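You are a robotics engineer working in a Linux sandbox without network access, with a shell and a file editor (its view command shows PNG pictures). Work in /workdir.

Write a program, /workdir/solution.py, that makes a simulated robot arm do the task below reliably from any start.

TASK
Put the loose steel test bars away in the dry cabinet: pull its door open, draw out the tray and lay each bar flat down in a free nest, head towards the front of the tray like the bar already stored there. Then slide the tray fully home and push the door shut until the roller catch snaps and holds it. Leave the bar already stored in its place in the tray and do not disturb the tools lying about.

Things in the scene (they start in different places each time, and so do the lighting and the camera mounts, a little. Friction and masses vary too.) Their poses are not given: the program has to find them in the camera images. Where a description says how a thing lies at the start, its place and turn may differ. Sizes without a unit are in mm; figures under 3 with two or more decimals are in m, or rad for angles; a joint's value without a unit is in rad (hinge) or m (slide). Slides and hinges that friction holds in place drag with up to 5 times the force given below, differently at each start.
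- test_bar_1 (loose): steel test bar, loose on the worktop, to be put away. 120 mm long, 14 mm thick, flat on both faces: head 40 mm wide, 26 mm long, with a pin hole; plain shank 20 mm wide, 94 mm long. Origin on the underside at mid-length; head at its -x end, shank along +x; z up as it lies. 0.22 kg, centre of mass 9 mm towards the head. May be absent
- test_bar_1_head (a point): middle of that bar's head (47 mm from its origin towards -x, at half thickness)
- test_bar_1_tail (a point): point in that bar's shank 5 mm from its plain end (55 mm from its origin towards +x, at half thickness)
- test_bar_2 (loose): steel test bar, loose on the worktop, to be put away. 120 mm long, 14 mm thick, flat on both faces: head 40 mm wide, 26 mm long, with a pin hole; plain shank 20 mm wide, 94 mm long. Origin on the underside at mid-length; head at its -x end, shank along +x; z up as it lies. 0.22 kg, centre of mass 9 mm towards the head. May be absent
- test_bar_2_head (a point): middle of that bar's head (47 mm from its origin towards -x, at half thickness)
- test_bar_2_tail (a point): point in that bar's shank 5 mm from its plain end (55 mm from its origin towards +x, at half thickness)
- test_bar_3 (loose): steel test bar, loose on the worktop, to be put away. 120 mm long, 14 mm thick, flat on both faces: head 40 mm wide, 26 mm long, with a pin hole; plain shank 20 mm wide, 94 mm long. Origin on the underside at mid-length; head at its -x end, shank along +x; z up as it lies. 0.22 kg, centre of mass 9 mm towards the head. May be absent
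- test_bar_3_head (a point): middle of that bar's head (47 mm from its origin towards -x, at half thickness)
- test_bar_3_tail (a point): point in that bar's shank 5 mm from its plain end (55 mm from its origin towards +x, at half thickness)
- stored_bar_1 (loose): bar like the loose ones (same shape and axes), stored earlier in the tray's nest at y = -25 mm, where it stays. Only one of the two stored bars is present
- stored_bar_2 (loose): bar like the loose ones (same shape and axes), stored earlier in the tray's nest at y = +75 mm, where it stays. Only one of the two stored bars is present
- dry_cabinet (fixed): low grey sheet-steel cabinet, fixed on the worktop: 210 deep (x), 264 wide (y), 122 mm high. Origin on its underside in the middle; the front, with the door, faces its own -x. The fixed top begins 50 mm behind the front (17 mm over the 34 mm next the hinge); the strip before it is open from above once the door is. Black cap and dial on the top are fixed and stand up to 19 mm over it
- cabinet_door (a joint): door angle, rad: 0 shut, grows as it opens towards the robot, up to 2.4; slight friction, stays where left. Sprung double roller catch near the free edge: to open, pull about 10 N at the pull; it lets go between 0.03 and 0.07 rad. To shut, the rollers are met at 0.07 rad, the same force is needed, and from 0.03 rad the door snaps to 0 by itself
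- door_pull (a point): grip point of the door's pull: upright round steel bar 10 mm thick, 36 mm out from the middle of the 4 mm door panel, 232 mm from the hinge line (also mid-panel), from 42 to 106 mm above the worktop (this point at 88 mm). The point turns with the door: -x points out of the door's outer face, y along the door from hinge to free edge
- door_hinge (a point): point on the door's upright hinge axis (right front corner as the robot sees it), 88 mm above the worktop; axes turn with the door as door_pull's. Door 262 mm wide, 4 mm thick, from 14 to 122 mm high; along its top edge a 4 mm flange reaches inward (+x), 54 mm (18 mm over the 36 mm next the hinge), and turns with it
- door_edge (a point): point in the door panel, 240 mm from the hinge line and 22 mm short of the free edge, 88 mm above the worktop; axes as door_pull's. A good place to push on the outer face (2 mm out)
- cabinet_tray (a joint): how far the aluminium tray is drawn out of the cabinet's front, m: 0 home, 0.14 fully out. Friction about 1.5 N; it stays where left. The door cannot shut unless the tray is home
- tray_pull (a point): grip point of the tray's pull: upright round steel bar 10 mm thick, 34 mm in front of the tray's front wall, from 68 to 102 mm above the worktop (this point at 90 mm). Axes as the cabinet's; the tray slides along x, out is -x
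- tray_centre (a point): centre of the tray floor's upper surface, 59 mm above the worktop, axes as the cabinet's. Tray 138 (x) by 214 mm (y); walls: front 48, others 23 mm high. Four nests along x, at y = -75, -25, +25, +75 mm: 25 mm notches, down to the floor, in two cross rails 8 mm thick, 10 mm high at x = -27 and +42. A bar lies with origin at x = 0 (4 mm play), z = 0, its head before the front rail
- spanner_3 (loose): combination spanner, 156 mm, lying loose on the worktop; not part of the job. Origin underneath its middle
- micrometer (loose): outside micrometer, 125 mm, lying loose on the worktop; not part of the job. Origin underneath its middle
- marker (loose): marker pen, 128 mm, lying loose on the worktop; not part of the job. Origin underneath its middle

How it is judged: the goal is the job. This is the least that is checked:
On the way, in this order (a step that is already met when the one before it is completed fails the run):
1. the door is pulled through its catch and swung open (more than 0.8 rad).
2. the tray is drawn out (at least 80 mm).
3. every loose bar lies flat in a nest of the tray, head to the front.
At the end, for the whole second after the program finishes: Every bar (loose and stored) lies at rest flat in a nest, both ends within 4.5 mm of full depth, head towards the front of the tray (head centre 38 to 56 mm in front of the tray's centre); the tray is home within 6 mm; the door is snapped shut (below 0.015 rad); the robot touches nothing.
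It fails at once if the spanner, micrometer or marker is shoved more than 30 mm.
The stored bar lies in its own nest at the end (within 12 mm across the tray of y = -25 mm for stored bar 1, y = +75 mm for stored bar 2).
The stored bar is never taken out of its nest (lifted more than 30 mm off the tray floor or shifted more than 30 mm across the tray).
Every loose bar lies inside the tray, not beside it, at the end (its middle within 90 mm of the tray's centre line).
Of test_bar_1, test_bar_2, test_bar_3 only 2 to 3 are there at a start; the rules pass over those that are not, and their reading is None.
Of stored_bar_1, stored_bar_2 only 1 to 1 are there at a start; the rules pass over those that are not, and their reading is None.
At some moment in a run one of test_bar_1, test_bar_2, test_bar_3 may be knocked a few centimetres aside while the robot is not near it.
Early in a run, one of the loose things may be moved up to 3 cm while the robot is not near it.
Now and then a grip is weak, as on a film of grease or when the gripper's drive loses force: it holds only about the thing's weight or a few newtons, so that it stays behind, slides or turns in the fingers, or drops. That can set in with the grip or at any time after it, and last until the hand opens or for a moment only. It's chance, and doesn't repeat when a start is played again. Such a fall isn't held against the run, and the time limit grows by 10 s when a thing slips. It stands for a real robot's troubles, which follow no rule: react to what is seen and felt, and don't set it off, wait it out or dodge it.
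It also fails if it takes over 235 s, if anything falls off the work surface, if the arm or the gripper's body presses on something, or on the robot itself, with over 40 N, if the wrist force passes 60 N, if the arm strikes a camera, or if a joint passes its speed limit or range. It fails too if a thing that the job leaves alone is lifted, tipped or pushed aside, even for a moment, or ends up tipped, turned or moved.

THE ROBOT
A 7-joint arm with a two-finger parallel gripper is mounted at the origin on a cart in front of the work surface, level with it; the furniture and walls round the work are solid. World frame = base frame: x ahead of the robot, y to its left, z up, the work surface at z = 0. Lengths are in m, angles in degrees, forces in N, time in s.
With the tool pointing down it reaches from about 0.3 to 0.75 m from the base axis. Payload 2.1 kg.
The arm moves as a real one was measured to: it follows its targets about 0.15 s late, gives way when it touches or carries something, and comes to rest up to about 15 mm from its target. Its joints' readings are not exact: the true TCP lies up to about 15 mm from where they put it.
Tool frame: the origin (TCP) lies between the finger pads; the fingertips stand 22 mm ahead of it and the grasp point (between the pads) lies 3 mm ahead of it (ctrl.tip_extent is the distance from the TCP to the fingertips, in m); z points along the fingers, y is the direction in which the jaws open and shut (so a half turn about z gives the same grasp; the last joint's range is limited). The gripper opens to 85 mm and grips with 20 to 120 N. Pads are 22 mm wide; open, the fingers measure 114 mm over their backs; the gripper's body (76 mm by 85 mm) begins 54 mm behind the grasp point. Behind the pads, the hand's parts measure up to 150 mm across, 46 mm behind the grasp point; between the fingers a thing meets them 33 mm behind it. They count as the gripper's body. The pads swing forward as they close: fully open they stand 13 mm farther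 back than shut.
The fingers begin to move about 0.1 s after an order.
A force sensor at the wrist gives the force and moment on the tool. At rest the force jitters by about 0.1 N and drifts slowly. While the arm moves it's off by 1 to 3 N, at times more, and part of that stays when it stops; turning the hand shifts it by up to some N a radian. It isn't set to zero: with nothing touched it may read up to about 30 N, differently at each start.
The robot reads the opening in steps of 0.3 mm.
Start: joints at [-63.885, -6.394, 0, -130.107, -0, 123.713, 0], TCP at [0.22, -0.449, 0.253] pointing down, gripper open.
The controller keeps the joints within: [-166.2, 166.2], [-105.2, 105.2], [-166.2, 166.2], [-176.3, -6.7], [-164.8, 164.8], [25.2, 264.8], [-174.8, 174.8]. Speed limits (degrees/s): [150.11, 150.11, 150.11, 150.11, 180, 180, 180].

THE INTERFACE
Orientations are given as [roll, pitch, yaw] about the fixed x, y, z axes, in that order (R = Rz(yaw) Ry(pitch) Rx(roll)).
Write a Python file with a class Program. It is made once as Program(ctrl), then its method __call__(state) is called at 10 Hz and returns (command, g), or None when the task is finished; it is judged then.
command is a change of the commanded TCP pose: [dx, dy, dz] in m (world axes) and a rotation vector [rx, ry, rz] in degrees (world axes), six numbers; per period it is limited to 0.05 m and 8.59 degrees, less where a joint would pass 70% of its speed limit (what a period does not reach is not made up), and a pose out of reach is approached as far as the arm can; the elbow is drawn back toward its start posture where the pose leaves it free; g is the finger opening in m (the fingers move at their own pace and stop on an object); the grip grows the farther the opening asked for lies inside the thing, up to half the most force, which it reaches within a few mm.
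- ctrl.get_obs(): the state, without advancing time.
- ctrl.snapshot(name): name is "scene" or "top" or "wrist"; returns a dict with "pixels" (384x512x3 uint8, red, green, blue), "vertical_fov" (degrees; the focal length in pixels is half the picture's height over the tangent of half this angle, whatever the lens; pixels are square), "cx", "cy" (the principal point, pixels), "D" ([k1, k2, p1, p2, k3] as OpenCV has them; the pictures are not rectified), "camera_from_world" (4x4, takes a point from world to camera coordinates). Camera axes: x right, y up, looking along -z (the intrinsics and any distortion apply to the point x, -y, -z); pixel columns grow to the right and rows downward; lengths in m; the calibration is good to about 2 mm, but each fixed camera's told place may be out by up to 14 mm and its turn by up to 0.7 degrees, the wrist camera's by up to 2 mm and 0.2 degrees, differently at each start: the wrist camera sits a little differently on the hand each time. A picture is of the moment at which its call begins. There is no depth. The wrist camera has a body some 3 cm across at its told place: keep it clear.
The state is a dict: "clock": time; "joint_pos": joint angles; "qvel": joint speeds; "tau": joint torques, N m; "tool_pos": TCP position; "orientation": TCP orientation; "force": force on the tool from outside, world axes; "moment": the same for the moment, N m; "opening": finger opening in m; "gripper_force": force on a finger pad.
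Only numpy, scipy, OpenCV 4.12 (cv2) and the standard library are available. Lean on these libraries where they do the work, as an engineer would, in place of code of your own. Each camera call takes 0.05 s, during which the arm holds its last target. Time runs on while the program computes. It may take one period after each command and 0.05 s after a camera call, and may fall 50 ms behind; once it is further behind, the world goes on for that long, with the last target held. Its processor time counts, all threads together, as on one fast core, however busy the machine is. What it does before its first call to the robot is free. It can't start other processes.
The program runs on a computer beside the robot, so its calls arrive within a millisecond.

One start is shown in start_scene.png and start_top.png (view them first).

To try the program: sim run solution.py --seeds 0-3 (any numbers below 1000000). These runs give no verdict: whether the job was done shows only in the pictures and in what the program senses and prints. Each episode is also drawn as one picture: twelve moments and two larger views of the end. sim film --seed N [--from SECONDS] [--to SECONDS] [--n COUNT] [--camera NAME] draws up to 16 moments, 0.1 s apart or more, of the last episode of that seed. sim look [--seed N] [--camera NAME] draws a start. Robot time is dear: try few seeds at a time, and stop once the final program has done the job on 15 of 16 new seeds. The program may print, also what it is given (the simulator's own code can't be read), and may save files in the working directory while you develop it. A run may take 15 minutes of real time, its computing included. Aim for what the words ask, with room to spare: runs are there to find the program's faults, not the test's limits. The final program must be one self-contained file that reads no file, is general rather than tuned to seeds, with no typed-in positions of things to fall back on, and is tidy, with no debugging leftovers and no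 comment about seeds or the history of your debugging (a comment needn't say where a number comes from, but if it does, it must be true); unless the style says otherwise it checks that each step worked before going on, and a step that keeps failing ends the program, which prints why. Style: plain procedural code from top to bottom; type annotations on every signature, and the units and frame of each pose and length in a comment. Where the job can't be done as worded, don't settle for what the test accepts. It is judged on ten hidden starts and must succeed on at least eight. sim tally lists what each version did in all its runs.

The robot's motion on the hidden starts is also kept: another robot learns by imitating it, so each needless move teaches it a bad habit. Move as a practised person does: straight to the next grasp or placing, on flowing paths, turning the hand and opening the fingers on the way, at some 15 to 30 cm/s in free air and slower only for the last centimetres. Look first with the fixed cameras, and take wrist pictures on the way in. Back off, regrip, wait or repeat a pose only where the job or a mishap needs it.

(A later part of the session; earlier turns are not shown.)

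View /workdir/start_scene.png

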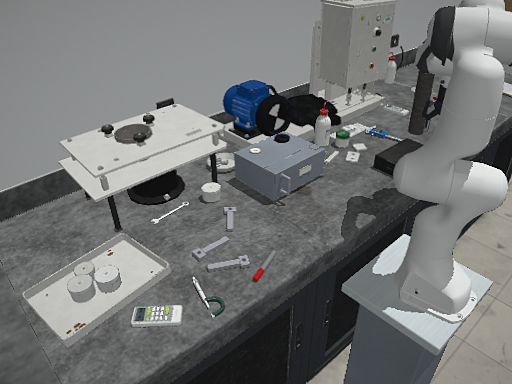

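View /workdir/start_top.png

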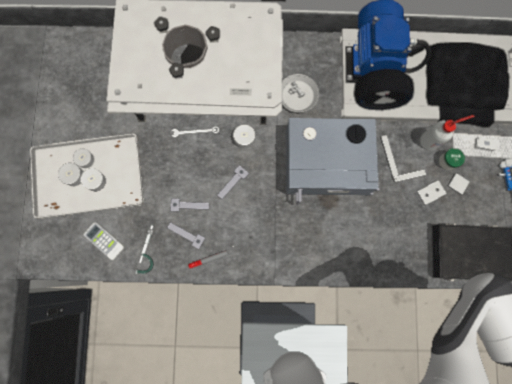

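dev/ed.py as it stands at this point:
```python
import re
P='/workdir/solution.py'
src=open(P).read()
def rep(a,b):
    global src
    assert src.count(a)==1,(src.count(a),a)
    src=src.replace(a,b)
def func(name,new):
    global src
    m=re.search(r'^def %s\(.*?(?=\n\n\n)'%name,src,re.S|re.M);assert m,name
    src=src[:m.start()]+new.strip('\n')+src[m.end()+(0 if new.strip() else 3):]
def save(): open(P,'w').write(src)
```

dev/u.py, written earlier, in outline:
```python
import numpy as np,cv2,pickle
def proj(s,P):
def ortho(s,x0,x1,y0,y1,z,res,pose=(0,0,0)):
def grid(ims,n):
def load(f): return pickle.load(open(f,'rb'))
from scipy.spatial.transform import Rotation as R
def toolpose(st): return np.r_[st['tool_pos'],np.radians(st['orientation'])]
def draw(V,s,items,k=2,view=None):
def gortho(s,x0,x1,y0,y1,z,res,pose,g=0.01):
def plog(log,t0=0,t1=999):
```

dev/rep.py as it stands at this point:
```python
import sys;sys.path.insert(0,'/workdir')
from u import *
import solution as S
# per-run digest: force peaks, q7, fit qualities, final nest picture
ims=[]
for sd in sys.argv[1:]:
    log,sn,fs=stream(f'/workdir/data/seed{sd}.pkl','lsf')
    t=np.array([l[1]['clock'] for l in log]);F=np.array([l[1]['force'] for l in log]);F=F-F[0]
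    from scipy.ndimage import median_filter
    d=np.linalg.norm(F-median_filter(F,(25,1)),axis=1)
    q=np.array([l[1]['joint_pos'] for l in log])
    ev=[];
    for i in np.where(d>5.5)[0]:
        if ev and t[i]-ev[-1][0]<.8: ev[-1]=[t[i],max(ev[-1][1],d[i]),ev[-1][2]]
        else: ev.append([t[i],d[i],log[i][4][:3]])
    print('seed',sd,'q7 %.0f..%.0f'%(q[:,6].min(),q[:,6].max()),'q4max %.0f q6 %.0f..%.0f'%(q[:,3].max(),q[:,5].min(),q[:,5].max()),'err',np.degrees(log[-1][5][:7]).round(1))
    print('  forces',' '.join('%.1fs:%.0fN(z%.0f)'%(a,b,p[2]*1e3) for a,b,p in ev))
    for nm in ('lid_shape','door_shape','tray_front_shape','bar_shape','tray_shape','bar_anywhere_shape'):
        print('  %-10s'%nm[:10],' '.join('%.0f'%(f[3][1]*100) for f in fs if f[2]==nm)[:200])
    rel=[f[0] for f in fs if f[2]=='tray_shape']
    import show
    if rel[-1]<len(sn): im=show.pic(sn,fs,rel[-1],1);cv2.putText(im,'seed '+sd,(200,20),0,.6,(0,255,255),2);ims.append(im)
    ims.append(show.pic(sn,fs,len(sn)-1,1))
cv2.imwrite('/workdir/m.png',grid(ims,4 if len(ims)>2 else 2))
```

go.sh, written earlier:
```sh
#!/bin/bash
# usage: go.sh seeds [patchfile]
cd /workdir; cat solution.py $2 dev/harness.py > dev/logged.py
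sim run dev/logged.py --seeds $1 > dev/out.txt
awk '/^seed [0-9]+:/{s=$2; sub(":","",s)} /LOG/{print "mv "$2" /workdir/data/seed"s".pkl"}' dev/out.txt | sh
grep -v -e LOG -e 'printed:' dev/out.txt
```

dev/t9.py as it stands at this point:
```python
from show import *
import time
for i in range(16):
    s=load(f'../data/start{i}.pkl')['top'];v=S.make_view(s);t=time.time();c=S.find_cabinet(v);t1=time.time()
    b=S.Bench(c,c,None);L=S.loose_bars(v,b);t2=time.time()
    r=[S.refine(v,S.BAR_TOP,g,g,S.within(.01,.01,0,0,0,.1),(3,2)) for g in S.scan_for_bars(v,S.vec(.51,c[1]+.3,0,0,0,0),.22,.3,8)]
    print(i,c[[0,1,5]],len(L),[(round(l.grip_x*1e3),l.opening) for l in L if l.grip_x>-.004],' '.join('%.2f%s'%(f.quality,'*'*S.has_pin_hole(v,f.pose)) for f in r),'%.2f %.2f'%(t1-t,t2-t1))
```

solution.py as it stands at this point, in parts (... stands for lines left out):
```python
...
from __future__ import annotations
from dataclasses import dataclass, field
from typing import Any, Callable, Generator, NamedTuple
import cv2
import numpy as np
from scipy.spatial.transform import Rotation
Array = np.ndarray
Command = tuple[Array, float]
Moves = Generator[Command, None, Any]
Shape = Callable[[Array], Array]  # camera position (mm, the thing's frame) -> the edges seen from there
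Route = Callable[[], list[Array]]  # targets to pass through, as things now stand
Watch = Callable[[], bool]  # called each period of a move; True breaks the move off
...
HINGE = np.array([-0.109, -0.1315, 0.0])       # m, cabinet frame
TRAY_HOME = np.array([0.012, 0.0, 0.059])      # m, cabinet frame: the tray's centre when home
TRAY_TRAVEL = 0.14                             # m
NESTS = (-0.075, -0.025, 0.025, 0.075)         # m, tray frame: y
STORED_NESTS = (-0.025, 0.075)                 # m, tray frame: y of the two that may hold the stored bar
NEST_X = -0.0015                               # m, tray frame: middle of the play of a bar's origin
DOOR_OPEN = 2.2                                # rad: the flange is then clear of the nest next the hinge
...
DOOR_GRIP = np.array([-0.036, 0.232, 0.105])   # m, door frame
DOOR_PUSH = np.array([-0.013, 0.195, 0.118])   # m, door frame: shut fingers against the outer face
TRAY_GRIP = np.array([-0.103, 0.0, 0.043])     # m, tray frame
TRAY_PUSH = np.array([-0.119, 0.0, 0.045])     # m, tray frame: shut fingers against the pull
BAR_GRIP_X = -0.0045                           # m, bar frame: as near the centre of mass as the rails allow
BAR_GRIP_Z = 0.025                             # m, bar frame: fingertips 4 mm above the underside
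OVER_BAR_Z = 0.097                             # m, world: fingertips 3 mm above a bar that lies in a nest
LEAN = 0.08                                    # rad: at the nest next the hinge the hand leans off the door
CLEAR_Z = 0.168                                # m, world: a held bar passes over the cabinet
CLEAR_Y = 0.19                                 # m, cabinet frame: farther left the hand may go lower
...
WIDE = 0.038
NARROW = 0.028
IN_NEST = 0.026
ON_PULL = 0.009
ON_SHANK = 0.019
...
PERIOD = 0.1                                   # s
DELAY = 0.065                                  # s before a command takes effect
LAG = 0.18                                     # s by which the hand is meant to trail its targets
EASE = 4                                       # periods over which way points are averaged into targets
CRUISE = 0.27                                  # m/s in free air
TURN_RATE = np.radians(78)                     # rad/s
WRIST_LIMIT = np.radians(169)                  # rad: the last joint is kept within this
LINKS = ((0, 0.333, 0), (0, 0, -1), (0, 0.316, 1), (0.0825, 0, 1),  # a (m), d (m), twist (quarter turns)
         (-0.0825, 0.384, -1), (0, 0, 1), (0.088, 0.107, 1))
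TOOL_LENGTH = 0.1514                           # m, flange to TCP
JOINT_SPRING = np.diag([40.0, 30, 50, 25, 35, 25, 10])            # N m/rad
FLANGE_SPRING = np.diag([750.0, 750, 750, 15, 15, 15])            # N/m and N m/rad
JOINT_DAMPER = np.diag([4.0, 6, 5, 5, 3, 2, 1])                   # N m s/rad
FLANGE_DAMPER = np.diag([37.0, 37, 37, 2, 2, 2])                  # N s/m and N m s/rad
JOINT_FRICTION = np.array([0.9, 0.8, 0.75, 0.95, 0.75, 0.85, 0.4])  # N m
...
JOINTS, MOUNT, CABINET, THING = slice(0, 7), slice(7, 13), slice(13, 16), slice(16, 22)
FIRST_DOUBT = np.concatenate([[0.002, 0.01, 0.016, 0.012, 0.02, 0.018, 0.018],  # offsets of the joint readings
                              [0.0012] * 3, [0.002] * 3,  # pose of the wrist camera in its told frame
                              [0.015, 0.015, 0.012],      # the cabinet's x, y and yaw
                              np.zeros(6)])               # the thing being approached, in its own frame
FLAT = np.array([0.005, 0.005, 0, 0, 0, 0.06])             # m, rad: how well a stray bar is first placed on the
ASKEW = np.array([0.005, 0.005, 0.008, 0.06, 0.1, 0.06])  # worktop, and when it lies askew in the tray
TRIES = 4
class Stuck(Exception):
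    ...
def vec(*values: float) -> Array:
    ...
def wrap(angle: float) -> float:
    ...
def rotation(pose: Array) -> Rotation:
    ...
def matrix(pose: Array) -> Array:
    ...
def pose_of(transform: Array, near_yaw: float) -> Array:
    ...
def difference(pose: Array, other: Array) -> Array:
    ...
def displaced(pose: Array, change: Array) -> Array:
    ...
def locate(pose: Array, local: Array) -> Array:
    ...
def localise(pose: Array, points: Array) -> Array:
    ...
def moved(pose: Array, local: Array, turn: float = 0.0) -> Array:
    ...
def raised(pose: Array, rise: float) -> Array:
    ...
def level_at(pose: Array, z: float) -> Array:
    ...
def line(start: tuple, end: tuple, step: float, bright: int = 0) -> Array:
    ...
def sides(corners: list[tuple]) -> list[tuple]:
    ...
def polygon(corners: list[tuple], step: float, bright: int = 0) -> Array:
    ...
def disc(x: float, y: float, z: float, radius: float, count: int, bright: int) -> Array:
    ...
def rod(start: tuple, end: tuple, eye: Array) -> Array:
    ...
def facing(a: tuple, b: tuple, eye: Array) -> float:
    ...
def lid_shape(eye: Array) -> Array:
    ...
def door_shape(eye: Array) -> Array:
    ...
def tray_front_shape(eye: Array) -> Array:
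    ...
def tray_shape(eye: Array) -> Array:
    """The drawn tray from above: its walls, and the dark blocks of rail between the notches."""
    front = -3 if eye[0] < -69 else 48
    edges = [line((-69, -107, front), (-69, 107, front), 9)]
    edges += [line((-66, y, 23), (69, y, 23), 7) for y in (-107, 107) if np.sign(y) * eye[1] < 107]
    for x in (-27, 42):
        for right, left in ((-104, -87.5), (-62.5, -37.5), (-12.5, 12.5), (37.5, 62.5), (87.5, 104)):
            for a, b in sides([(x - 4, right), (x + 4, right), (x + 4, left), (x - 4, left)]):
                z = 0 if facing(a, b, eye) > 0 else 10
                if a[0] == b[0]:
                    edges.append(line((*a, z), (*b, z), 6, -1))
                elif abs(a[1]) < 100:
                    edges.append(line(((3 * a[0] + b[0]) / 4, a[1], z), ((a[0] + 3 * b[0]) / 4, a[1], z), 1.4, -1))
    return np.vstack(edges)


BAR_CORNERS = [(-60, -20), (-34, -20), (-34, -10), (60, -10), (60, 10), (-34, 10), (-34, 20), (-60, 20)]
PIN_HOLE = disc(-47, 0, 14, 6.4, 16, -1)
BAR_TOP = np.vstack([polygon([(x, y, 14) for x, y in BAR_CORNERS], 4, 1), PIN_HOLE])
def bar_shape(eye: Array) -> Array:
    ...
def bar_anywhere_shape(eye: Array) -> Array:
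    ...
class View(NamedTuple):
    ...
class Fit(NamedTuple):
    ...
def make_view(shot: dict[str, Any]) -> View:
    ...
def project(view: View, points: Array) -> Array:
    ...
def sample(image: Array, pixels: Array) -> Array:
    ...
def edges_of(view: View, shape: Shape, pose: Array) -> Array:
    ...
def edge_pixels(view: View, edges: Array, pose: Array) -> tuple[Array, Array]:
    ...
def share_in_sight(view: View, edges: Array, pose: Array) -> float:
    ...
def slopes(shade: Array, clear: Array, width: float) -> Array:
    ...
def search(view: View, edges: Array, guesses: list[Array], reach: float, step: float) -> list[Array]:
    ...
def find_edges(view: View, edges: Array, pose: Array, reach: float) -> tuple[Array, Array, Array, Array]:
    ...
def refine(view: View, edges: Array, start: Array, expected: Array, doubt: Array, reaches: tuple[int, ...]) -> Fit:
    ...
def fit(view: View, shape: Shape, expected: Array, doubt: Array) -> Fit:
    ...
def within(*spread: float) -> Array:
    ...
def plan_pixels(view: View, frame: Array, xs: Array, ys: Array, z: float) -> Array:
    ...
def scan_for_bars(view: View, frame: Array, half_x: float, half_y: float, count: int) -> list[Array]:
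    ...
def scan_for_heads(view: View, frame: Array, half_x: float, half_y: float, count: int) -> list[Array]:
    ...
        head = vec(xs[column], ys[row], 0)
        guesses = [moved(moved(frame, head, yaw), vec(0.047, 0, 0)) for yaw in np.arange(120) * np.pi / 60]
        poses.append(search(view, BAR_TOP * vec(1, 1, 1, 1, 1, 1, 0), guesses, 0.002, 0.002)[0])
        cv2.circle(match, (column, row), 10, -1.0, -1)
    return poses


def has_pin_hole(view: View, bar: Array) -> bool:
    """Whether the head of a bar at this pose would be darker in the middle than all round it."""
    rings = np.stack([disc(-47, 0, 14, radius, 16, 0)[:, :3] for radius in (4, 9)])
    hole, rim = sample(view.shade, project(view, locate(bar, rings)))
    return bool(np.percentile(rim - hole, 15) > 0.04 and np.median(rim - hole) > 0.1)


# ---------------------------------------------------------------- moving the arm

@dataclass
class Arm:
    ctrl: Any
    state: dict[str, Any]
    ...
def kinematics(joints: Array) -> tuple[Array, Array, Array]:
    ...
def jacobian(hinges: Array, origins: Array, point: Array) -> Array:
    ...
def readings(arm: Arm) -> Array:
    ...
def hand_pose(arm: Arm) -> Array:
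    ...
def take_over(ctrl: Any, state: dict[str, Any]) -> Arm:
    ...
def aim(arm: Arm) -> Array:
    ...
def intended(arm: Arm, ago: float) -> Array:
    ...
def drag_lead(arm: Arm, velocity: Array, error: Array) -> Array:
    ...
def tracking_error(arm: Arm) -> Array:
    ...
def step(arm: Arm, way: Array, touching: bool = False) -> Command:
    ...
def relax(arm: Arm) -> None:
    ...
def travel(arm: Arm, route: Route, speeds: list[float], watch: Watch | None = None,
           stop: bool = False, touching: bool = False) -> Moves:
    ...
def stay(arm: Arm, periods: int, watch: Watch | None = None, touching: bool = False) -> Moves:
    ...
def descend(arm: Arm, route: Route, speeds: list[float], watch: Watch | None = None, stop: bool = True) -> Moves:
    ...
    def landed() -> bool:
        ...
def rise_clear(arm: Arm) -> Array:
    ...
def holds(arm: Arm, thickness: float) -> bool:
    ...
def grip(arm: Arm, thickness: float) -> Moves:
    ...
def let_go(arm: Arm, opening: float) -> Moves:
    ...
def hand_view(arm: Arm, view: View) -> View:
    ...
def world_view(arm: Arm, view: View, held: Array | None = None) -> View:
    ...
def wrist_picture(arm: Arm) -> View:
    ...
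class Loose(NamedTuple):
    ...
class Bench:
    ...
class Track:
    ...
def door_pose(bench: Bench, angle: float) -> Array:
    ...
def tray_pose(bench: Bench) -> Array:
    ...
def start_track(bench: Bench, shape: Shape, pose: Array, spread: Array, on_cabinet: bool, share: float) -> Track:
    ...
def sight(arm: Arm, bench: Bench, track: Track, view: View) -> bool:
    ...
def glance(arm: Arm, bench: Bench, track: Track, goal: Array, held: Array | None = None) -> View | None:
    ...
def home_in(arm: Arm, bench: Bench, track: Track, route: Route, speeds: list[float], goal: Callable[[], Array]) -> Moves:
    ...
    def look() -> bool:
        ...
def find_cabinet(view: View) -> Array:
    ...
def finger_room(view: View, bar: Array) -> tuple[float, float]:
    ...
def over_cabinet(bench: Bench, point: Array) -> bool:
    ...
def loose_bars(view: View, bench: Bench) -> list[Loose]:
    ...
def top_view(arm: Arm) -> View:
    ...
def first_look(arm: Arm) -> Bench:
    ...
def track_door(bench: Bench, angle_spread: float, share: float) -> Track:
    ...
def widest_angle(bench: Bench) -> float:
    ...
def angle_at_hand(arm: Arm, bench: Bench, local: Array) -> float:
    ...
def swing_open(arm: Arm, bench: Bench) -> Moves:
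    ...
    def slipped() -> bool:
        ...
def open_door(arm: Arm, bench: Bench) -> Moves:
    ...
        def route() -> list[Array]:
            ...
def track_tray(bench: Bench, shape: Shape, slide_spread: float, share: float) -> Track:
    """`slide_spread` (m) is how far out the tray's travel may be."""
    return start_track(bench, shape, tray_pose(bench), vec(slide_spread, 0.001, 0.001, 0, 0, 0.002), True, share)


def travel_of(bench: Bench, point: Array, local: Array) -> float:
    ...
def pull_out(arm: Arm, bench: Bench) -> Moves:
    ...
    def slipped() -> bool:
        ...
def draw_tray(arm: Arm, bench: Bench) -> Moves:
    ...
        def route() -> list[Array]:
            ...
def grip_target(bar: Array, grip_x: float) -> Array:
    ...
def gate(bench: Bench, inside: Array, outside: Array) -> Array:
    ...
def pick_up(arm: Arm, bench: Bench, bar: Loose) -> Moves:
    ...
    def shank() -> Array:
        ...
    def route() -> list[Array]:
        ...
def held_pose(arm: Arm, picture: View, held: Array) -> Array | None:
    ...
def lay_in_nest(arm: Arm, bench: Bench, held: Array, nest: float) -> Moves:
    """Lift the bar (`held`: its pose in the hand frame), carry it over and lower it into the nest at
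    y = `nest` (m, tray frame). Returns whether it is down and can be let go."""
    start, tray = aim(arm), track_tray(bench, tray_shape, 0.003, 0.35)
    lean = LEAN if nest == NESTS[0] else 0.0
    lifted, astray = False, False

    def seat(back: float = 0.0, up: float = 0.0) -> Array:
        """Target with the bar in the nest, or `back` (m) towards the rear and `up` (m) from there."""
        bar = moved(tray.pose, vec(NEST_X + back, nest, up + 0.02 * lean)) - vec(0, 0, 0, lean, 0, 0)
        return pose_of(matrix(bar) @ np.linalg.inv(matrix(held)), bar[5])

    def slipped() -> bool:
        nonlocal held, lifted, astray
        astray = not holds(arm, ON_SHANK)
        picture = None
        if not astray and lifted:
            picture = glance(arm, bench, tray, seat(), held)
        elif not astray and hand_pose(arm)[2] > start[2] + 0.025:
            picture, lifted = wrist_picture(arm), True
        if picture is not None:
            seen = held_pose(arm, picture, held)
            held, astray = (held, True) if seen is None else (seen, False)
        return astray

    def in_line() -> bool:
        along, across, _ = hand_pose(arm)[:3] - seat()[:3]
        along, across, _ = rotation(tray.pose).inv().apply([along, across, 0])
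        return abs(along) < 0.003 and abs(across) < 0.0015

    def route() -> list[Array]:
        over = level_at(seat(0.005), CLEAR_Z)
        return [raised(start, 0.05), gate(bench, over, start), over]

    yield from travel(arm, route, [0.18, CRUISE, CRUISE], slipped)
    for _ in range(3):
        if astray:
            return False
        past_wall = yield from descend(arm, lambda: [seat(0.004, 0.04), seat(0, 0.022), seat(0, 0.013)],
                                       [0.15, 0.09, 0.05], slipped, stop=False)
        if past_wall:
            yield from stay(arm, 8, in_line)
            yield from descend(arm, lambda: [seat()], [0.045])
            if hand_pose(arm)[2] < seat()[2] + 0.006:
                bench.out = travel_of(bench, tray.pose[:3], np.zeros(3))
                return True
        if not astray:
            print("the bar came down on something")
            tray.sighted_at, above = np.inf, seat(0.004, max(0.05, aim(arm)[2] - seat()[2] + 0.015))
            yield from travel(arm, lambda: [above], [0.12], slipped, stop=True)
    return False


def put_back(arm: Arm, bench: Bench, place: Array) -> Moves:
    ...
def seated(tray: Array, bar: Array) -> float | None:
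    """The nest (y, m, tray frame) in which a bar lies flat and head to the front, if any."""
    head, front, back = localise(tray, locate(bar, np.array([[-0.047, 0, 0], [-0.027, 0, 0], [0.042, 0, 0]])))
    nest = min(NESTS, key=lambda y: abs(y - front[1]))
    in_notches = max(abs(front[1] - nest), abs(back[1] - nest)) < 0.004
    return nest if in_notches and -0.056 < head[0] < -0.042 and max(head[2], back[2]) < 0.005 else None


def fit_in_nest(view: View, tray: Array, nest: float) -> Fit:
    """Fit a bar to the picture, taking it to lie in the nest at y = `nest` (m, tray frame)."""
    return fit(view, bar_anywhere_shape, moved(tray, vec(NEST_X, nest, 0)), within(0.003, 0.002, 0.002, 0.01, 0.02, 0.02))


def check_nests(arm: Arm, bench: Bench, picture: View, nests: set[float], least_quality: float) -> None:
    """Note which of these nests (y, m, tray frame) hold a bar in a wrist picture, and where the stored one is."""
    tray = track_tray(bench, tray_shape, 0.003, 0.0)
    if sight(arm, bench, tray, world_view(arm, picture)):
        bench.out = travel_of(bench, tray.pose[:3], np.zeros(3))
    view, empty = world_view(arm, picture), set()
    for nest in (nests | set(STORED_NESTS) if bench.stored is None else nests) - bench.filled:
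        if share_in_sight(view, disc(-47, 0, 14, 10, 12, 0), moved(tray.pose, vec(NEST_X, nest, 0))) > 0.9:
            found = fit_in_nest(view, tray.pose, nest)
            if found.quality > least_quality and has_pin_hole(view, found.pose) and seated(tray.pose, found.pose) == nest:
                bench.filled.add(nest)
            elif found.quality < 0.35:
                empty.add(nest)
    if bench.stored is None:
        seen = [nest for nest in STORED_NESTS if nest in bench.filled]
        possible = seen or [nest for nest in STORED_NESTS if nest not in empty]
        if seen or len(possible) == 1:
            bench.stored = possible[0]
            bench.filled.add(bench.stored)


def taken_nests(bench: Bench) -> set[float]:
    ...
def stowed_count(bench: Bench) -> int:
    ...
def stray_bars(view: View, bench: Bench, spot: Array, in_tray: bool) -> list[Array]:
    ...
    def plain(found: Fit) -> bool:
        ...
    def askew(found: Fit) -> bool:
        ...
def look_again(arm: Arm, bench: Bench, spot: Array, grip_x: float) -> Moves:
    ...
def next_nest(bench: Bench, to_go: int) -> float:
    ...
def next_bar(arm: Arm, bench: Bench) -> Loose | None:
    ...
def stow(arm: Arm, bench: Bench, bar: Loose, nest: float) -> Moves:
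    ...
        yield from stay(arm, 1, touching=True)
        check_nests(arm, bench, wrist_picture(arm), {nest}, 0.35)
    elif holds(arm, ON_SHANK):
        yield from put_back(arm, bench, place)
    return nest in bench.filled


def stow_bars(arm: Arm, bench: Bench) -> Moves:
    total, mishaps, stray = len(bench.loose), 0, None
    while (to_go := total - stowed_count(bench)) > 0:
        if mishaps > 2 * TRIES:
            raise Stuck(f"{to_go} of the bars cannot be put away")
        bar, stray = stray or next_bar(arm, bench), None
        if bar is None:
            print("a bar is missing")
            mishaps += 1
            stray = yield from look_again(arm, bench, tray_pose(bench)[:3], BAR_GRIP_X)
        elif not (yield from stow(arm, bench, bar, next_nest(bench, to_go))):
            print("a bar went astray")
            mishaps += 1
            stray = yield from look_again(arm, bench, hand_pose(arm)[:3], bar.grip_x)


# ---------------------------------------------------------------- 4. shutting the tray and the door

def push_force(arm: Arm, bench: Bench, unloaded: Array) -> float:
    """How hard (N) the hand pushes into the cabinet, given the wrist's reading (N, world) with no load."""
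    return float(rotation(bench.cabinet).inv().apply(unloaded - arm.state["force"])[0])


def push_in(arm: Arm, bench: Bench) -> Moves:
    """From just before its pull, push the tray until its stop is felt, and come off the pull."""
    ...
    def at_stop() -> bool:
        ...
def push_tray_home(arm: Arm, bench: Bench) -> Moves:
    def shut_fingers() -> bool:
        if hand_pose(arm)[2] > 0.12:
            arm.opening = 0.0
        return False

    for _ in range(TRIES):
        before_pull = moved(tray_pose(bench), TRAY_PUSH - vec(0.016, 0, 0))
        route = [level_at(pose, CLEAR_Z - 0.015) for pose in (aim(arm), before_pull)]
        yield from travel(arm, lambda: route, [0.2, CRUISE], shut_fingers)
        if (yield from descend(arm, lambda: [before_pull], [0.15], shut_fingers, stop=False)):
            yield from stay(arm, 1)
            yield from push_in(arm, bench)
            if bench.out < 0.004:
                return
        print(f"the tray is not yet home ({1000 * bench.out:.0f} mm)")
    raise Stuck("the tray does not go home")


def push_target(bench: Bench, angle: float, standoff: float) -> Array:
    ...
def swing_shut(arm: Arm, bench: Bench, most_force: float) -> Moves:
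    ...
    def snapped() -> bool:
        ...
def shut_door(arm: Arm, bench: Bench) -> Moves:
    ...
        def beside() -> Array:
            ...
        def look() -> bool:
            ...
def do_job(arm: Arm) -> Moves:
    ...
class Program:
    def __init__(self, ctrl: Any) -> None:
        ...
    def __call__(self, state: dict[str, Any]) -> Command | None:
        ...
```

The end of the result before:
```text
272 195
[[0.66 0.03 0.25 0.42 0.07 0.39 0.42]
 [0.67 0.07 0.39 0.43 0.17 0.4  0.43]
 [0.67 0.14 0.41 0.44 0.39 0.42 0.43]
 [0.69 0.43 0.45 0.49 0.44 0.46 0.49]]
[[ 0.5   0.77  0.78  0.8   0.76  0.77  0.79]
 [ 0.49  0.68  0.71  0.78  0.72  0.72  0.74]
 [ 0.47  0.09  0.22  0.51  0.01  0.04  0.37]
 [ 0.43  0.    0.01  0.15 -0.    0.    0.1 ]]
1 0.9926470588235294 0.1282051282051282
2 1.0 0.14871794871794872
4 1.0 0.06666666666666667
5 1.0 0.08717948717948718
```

```bash
cd /workdir/dev && cat > e35.py <<'E'
from ed import *
rep('''    """The drawn tray from above: its walls, and the dark blocks of rail between the notches."""
    front = -3 if eye[0] < -69 else 48
    edges = [line((-69, -107, front), (-69, 107, front), 9)]
    edges += [line((-66, y, 23), (69, y, 23), 7) for y in (-107, 107) if np.sign(y) * eye[1] < 107]
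''','''    """The drawn tray from above: its bright-rimmed walls, and the dark blocks of rail between the notches."""
    edges = [line((-69, -107, 48), (-69, 107, 48), 12, -1), line((-66, -107, 48), (-66, 107, 48), 12, int(eye[0] > -66))]
    if eye[0] < -75:
        edges += [line((-69, -107, -3), (-69, 107, -3), 12), *(line((-69, y, -3), (-69, y, 48), 8) for y in (-107, 107))]
    for side in (-1, 1):
        inner = [(104, 23, side), (104, 0, -side)] if side * eye[1] < 100 else []
        edges += [line((-60, side * y, z), (66, side * y, z), 7, bright) for y, z, bright in [(107, 23, -side), *inner]]
''')
rep("a[1], z), 1.4, -1))","a[1], z), 2, -1))")
func('has_pin_hole','''
def has_pin_hole(view: View, bar: Array) -> bool:
    """Whether a bar at this pose would be darker just inside the rim of its pin hole than just outside,
    nearly all the way round."""
    rings = np.stack([disc(-47, 0, 14, radius, 16, 0)[:, :3] for radius in (4.6, 8.2)])
    inside, outside = sample(view.shade, project(view, locate(bar, rings)))
    return bool(np.percentile(outside - inside, 25) > 0.1)
''')
save()
E
python3 e35.py; cat > t30.py <<'E'
import sys;sys.path.insert(0,'/workdir')
from u import *
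import solution as S
from solution import *
R=[]
def hp(view,bar):
    rings = np.stack([disc(-47, 0, 14, radius, 16, 0)[:, :3] for radius in (4.6, 8.2)])
    i,o = sample(view.shade, project(view, locate(bar, rings)));R.append(round(float(np.percentile(o-i,25)),2));return R[-1]>.1
S.has_pin_hole=hp
exec(open('t9.py').read());print(sorted(R))
E
python3 t30.py | tail -22 | cut -c1-400
```

```text
Traceback (most recent call last):
  File "/workdir/dev/t30.py", line 10, in <module>
    exec(open('t9.py').read());print(sorted(R))
    ~~~~^^^^^^^^^^^^^^^^^^^^^^
  File "<string>", line 5, in <module>
  File "/workdir/solution.py", line 827, in loose_bars
    if new and found.quality > 0.62 and has_pin_hole(view, found.pose) and not over_cabinet(bench, pose[:3]):
                                        ~~~~~~~~~~~~^^^^^^^^^^^^^^^^^^
  File "/workdir/dev/t30.py", line 8, in hp
    i,o = sample(view.shade, project(view, locate(bar, rings)));R.append(round(float(np.percentile(o-i,25)),2));return R[-1]>.1
                                                                ^^^^^^^^
AttributeError: type object 'scipy.spatial.transform._rotation.Rotation' has no attribute 'append'
```

```bash
cd /workdir/dev && sed -i 's/R=\[\]/RR=[]/; s/R.append/RR.append/; s/R\[-1\]/RR[-1]/; s/sorted(R)/sorted(RR)/' t30.py; python3 t30.py | tail -18 | cut -c1-300; wc -l ../solution.py
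```

```text
0 [0.6483 0.0115 0.0822] 3 [] 0.82* 0.82* 0.82* 0.40* 0.57 0.36 0.31* 0.35 0.20 0.21
1 [ 0.6695 -0.0899 -0.1601] 3 [] 0.87* 0.86* 0.85* 0.53 0.55 0.50 0.36 0.39 0.18 0.19
2 [ 0.6642 -0.083  -0.1374] 2 [] 0.86* 0.86* 0.57 0.54 0.36 0.50 0.46 0.41 0.20 0.20
3 [ 0.6497 -0.1028 -0.0078] 3 [(16, 0.038)] 0.86* 0.83* 0.82* 0.53 0.33 0.32 0.35 0.53 0.20 0.18
4 [ 0.6634 -0.0239 -0.0882] 2 [] 0.84* 0.82* 0.33 0.53 0.40 0.50 0.36 0.28 0.18 0.13
5 [ 0.6575 -0.0538 -0.1661] 2 [] 0.86* 0.83* 0.52 0.30 0.45 0.22 0.20 0.50 0.14 0.12
6 [ 0.6621 -0.0828 -0.0589] 3 [] 0.86* 0.86* 0.85* 0.56 0.55 0.53 0.47 0.46 0.18 0.19
7 [ 0.6669 -0.0115 -0.0901] 3 [] 0.85* 0.84* 0.85* 0.52 0.54 0.53 0.32 0.33 0.16 0.13
8 [ 0.6546 -0.0105  0.0479] 2 [] 0.88* 0.85* 0.55 0.49 0.50 0.39 0.42 0.48 0.17 0.18
9 [ 0.6839 -0.0811  0.0286] 2 [] 0.85* 0.86* 0.54 0.53 0.32 0.26 0.54 0.31 0.15 0.18
10 [ 0.6696 -0.09   -0.1279] 2 [] 0.78* 0.78* 0.31 0.30 0.30 0.32 0.26 0.24 0.16 0.12
11 [ 0.632  -0.0597 -0.1486] 3 [] 0.86* 0.87* 0.87* 0.52 0.52 0.51 0.53 0.34 0.14 0.13
12 [ 0.6504  0.0019 -0.1232] 2 [] 0.87* 0.86* 0.52 0.56 0.29 0.25 0.39 0.40 0.22 0.18
13 [ 0.684  -0.0106 -0.0914] 2 [] 0.86* 0.85* 0.55 0.57 0.40 0.54 0.32 0.49 0.21 0.18
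14 [ 0.6693 -0.0608  0.073 ] 2 [] 0.84* 0.82* 0.42 0.53 0.28 0.32* 0.30 0.36 0.21 0.18
15 [ 0.6656 -0.0149 -0.1429] 2 [] 0.86* 0.85* 0.53 0.55 0.42 0.30 0.25 0.35 0.16 0.17
[-0.11, -0.06, -0.05, -0.03, -0.03, -0.03, -0.02, -0.02, -0.02, -0.02, -0.02, -0.02, -0.02, -0.02, -0.02, -0.01, -0.01, -0.01, -0.01, -0.01, -0.01, -0.01, -0.01, -0.01, -0.01, -0.01, -0.01, -0.01, -0.01, -0.01, -0.01, 0.0, -0.0, 0.0, -0.0, -0.0, -0.0, -0.0, -0.0, -0.0, 0.0, -0.0, 0.0, 0.0, -0.0, 0.0
1331 ../solution.py
```

```bash
cd /workdir/dev && cat > e36.py <<'E'
from ed import *
rep('''        if not astray and lifted:
            picture = glance(arm, bench, tray, seat(), held)
        elif not astray and hand_pose(arm)[2] > start[2] + 0.025:
            picture, lifted = wrist_picture(arm), True
''','''        if not astray and not lifted and hand_pose(arm)[2] > start[2] + 0.025:
            picture, lifted = wrist_picture(arm), True
        elif not astray and lifted and localise(tray.pose, hand_pose(arm)[:3])[1] < 0.085:
            picture = glance(arm, bench, tray, seat(), held)  # from farther out the bar hides the near wall
''')
rep('''    lifted, astray = False, False
''','''    lifted, astray, aside = False, False, 0.0  # aside: m across the tray, to get off a rail
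''')
rep("vec(NEST_X + back, nest, up + 0.02 * lean)","vec(NEST_X + back, nest + aside, up + 0.02 * lean)")
rep('''    for _ in range(3):
        if astray:''','''    for aside in (0.0, 0.0025, -0.0025):
        if astray:''')
rep("-0.056 < head[0] < -0.042","-0.056 < head[0] < -0.04")
rep('''def check_nests(''','''def nest_in_sight(view: View, tray: Array, nest: float) -> bool:
    """Whether the head of a bar in the nest at y = `nest` (m, tray frame) would be seen."""
    return share_in_sight(view, disc(-47, 0, 14, 10, 12, 0), moved(tray, vec(NEST_X, nest, 0))) > 0.9


def check_nests(''')
rep("if share_in_sight(view, disc(-47, 0, 14, 10, 12, 0), moved(tray.pose, vec(NEST_X, nest, 0))) > 0.9:","if nest_in_sight(view, tray.pose, nest):")
rep('''def stow_bars(''','''def way_to_pull(arm: Arm, bench: Bench) -> list[Array]:
    """Targets up out of the tray and over to just before its pull."""
    return [level_at(pose, OVER_PULL_Z) for pose in (aim(arm), before_pull(bench))]


def review_tray(arm: Arm, bench: Bench, nests: set[float]) -> Moves:
    """Make for the tray's pull, and see on the way that these nests (y, m, tray frame) still hold their bars."""
    route, tray = way_to_pull(arm, bench), tray_pose(bench)
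    yield from travel(arm, lambda: route, [0.2, CRUISE], lambda: hand_pose(arm)[2] > OVER_PULL_Z - 0.008)
    picture = wrist_picture(arm)
    bench.filled -= {nest for nest in nests if nest_in_sight(world_view(arm, picture), tray, nest)}
    check_nests(arm, bench, picture, nests, 0.35)


def stow_bars(''')
func('stow_bars','''
def stow_bars(arm: Arm, bench: Bench) -> Moves:
    total, mishaps, stray = len(bench.loose), 0, None
    while (to_go := total - stowed_count(bench)) > 0:
        if mishaps > 2 * TRIES:
            raise Stuck(f"{to_go} of the bars cannot be put away")
        bar, stray = stray or next_bar(arm, bench), None
        if bar is None:
            print("a bar is missing")
            mishaps += 1
            stray = yield from look_again(arm, bench, tray_pose(bench)[:3], BAR_GRIP_X)
            continue
        nest = next_nest(bench, to_go)
        if not (yield from stow(arm, bench, bar, nest)):
            print("a bar went astray")
            mishaps += 1
            stray = yield from look_again(arm, bench, hand_pose(arm)[:3], bar.grip_x)
        elif to_go == 1:
            yield from review_tray(arm, bench, bench.filled - {bench.stored, nest})
''')
rep('''        before_pull = moved(tray_pose(bench), TRAY_PUSH - vec(0.016, 0, 0))
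        route = [level_at(pose, CLEAR_Z - 0.015) for pose in (aim(arm), before_pull)]
''','''        route = way_to_pull(arm, bench)
''')
rep("lambda: [before_pull], [0.15]","lambda: [before_pull(bench)], [0.15]")
rep('''def way_to_pull(''','''def before_pull(bench: Bench) -> Array:
    """The target from which the tray is pushed home."""
    return moved(tray_pose(bench), TRAY_PUSH - vec(0.016, 0, 0))


def way_to_pull(''')
rep('''CLEAR_Y = ''','''OVER_PULL_Z = 0.153                            # m, world: the empty fingers pass over the tray's pull
CLEAR_Y = ''')
rep("vec(slide_spread, 0.001, 0.001, 0, 0, 0.002)","vec(slide_spread, 0.0007, 0.001, 0, 0, 0.002)")
save()
E
python3 e36.py; ./go.sh 21-22 dev/pb.py && python3 rep.py 21 22; python3 show.py 21 l 26 30.5
```

View /workdir/m.png

```text
seed 21: ran (39.59 s, 0.34 s of it while the program computed)
  peaks (forces smoothed over 0.04 s; joint_speed as a share of its limit): {'wrist_N': 25.32, 'joint_speed': 0.59}
    21.0 a bar went astray
    38.2 done: 3 bars in the tray, tray home, door shut
seed 22: ran (45.11 s, 0.56 s of it while the program computed)
  peaks (forces smoothed over 0.04 s; joint_speed as a share of its limit): {'wrist_N': 27.0, 'joint_speed': 0.58}
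    23.6 a bar went astray
    27.4 a bar went astray
    43.8 done: 3 bars in the tray, tray home, door shut
seed 21 drawn, picture: /workdir/pics/film_34_21.png
seed 22 drawn, picture: /workdir/pics/film_34_22.png
2 run
seed 21 q7 -160..164 q4max -104 q6 123..154 err [ 0.   0.1  0.7 -0.2  1.3 -0.4  0.5]
  forces 5.1s:16N(z103) 6.4s:8N(z103) 11.3s:7N(z101) 13.2s:10N(z101) 32.0s:13N(z105) 34.7s:7N(z114) 37.4s:28N(z118)
  lid_shape  80
  door_shape 63 68 64 66 71 81 66
  tray_front 65 69
  bar_shape  71 67 72 62 78 73
  tray_shape 74 69 52 88 62 66 58 62
  bar_anywhe 74 78 78 67 63 24 23 20 72 76 83 84 66 68
seed 22 q7 -172..16 q4max -84 q6 119..159 err [-0.  -0.1  0.2 -0.3  1.3 -0.3  0.7]
  forces 4.9s:15N(z103) 5.9s:11N(z103) 7.2s:6N(z104) 11.0s:12N(z101) 12.9s:10N(z101) 26.8s:20N(z25) 30.7s:21N(z25) 37.6s:10N(z105) 42.9s:20N(z118)
  lid_shape  82
  door_shape 71 70 71 70 73 77
  tray_front 60 59
  bar_shape  69 77 69 86 80 79 88 51 24 25 89 84 78 90 50 22 35 88 82 79
  tray_shape 68 74 59 65 67 55 66
  bar_anywhe 71 81 79 70 54 27 73 82 81 65 61
26.09  472  227  121   34 |e   2.8   3.5  -7.3   0.3  -0.0  -0.5 |F  -0.6   1.0  -1.1 |g 18.3 62 q7 -10
26.24  480  207  138   29 |e   2.1   4.6  -4.4  -0.1   0.0   0.8 |F   0.3  -0.8   0.0 |g 18.3 62 q7 -10
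26.34  489  187  151   24 |e   1.3   0.5   0.4  -0.3   0.1  -0.2 |F  -1.7   1.3  -1.5 |g 18.3 62 q7 -9
26.44  497  165  161   19 |e  -0.6   3.3  -3.4  -0.3   0.1   0.4 |F  -0.0   1.1  -1.7 |g 18.3 62 q7 -7
26.54  507  142  167   14 |e  -0.1   1.6  -5.0  -0.4  -0.1   0.5 |F   0.2   0.6  -1.9 |g 18.3 62 q7 -5
26.64  517  118  168    8 |e   0.1  -0.5  -3.6  -0.4  -0.2   0.4 |F   0.2  -0.9  -1.7 |g 18.3 63 q7 -3
26.74  527   93  168    2 |e   0.2  -0.2  -0.6  -0.4  -0.4   0.4 |F  -0.7  -0.1  -1.5 |g 18.3 63 q7 -1
26.84  536   72  168   -3 |e   0.3   1.3   1.2  -0.3  -0.4   0.5 |F  -1.4   2.6  -0.7 |g 18.3 63 q7 2
26.94  541   58  164   -6 |e  -0.6   2.0   2.1  -0.3  -0.5   0.6 |F  -1.6   1.0  -0.9 |g 18.3 63 q7 4
27.04  545   50  157   -8 |e  -1.0   1.6   1.5  -0.3  -0.5   0.9 |F  -1.0  -0.2  -1.4 |g 18.3 62 q7 7
27.14  545   49  146   -8 |e  -0.4  -0.1   0.1  -0.2  -0.5   1.0 |F  -0.3  -0.7  -0.3 |g 18.3 62 q7 9
27.24  544   49  132   -8 |e  -0.5  -1.4   0.2  -0.2  -0.2   1.1 |F   1.0  -0.7  -0.8 |g 18.3 63 q7 10
27.39  543   49  121   -8 |e  -0.6  -1.8   2.2  -0.0  -0.0   1.2 |F  -0.2  -1.3  -1.8 |g 18.3 62 q7 10
27.49  542   49  111   -8 |e   0.1  -1.1  -0.2  -0.0   0.0   1.2 |F   0.3   0.4  -1.4 |g 18.3 62 q7 10
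27.59  541   49  105   -8 |e   0.1  -0.9   2.0  -0.1   0.0   0.9 |F  -0.8   0.1  -1.0 |g 18.3 62 q7 10
27.74  541   49   99   -8 |e  -0.6  -0.4   0.3  -0.3   0.1   0.3 |F  -0.1  -0.4  -2.5 |g 18.3 62 q7 11
27.84  541   49   95   -8 |e  -0.3  -0.2  -2.4  -0.4   0.1   0.1 |F  -0.5   0.3  -1.4 |g 18.3 62 q7 11
27.94  541   49   90   -8 |e   0.3  -0.1  -0.9  -0.4   0.0   0.1 |F  -0.5   0.5  -2.2 |g 18.3 62 q7 11
28.04  541   49   87   -8 |e   0.4   0.0  -0.2  -0.3   0.1   0.0 |F  -1.0   0.1  -1.7 |g 18.3 62 q7 11
28.14  541   49   85   -8 |e   0.5  -0.1  -0.2  -0.2   0.1  -0.1 |F  -0.0   0.4  -1.7 |g 18.3 62 q7 11
28.24  541   49   84   -8 |e   0.4  -0.3  -0.3  -0.2   0.1  -0.1 |F   0.5   0.1  -1.5 |g 18.3 62 q7 11
28.34  541   49   86   -8 |e   0.2  -0.4  -0.7  -0.1   0.1  -0.1 |F  -0.0   0.6  -2.0 |g 18.3 62 q7 11
28.44  541   49   86   -8 |e  -0.2  -0.2  -0.7  -0.1   0.1  -0.1 |F  -0.6   0.2  -2.3 |g 18.3 62 q7 11
28.54  541   49   86   -8 |e  -0.0  -0.1  -0.3  -0.1   0.1  -0.1 |F  -0.6   0.0   0.0 |g 26.1 0 q7 11
28.64  541   48   91   -8 |e   0.1   0.3  -1.6   0.0   0.0   0.0 |F  -0.3  -0.0   0.2 |g 26.1 0 q7 11
28.79  541   48  101   -8 |e   0.1   0.3  -1.6   0.0   0.0   0.0 |F  -0.0  -0.0  -0.1 |g 26.1 0 q7 11
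28.89  541   48  116   -8 |e   0.6   0.5  -1.6   0.1  -0.1   0.0 |F  -0.1  -0.1  -0.4 |g 26.1 0 q7 11
28.99  537   46  133   -8 |e   1.2   0.7  -3.1   0.1  -0.2   0.0 |F  -0.2   0.4  -1.2 |g 26.1 0 q7 11
29.09  527   42  144   -8 |e   1.3   1.0  -4.2   0.1  -0.2   0.1 |F  -0.1   1.1   0.1 |g 26.1 0 q7 11
29.19  511   35  151   -8 |e   1.3   0.9  -4.2   0.1  -0.2   0.3 |F  -0.0   0.2  -0.3 |g 26.1 0 q7 11
29.29  488   26  153   -8 |e   3.4   0.7  -2.0   0.1  -0.2   0.2 |F   0.1  -0.3   0.8 |g 26.1 0 q7 11
29.39  463   16  153   -8 |e   7.4  -0.0   1.6   0.2  -0.8  -0.1 |F   1.1  -0.2   1.0 |g 26.1 0 q7 11
29.54  439    6  153   -8 |e   8.9   0.1   3.1   0.1  -0.6  -0.6 |F  -0.4  -0.4   0.5 |g 26.1 0 q7 11
29.64  421   -1  149   -8 |e   0.7  -1.7   3.5  -0.0  -0.1  -0.6 |F   0.7  -0.6   0.7 |g 12.5 0 q7 11
29.74  410   -6  142   -8 |e   3.1  -0.1   2.0  -0.1   0.2  -0.6 |F   0.4  -0.5  -0.7 |g 0.3 0 q7 10
29.84  405   -8  131   -8 |e   3.4  -0.6   0.4  -0.2   0.4  -0.7 |F  -1.2   0.5   0.7 |g 0.0 0 q7 9
29.94  405   -8  118   -8 |e   1.5  -1.5   1.6  -0.0   0.3  -0.7 |F  -0.6  -0.9   0.7 |g 0.0 0 q7 8
30.04  405   -8  110   -8 |e  -0.3  -0.7   3.3   0.1   0.1  -0.7 |F  -2.2  -1.3   1.5 |g 0.0 0 q7 8
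30.14  407   -8  105   -8 |e  -2.0   0.8   4.7   0.2  -0.1  -0.6 |F  -0.8  -0.4   0.1 |g 0.0 0 q7 8
30.24  412   -9  104   -8 |e  -3.7   0.6   5.2   0.1  -0.1  -0.5 |F  -0.6   0.6  -0.3 |g 0.0 0 q7 8
30.34  420  -10  104   -8 |e  -3.2   0.2   3.2  -0.1  -0.0  -0.5 |F  -0.2  -0.4  -0.9 |g 0.0 0 q7 8
30.44  432  -12  104   -8 |e  -3.6  -0.0   0.7  -0.2   0.3  -0.5 |F  -0.4   0.4  -0.4 |g 0.0 0 q7 7
```

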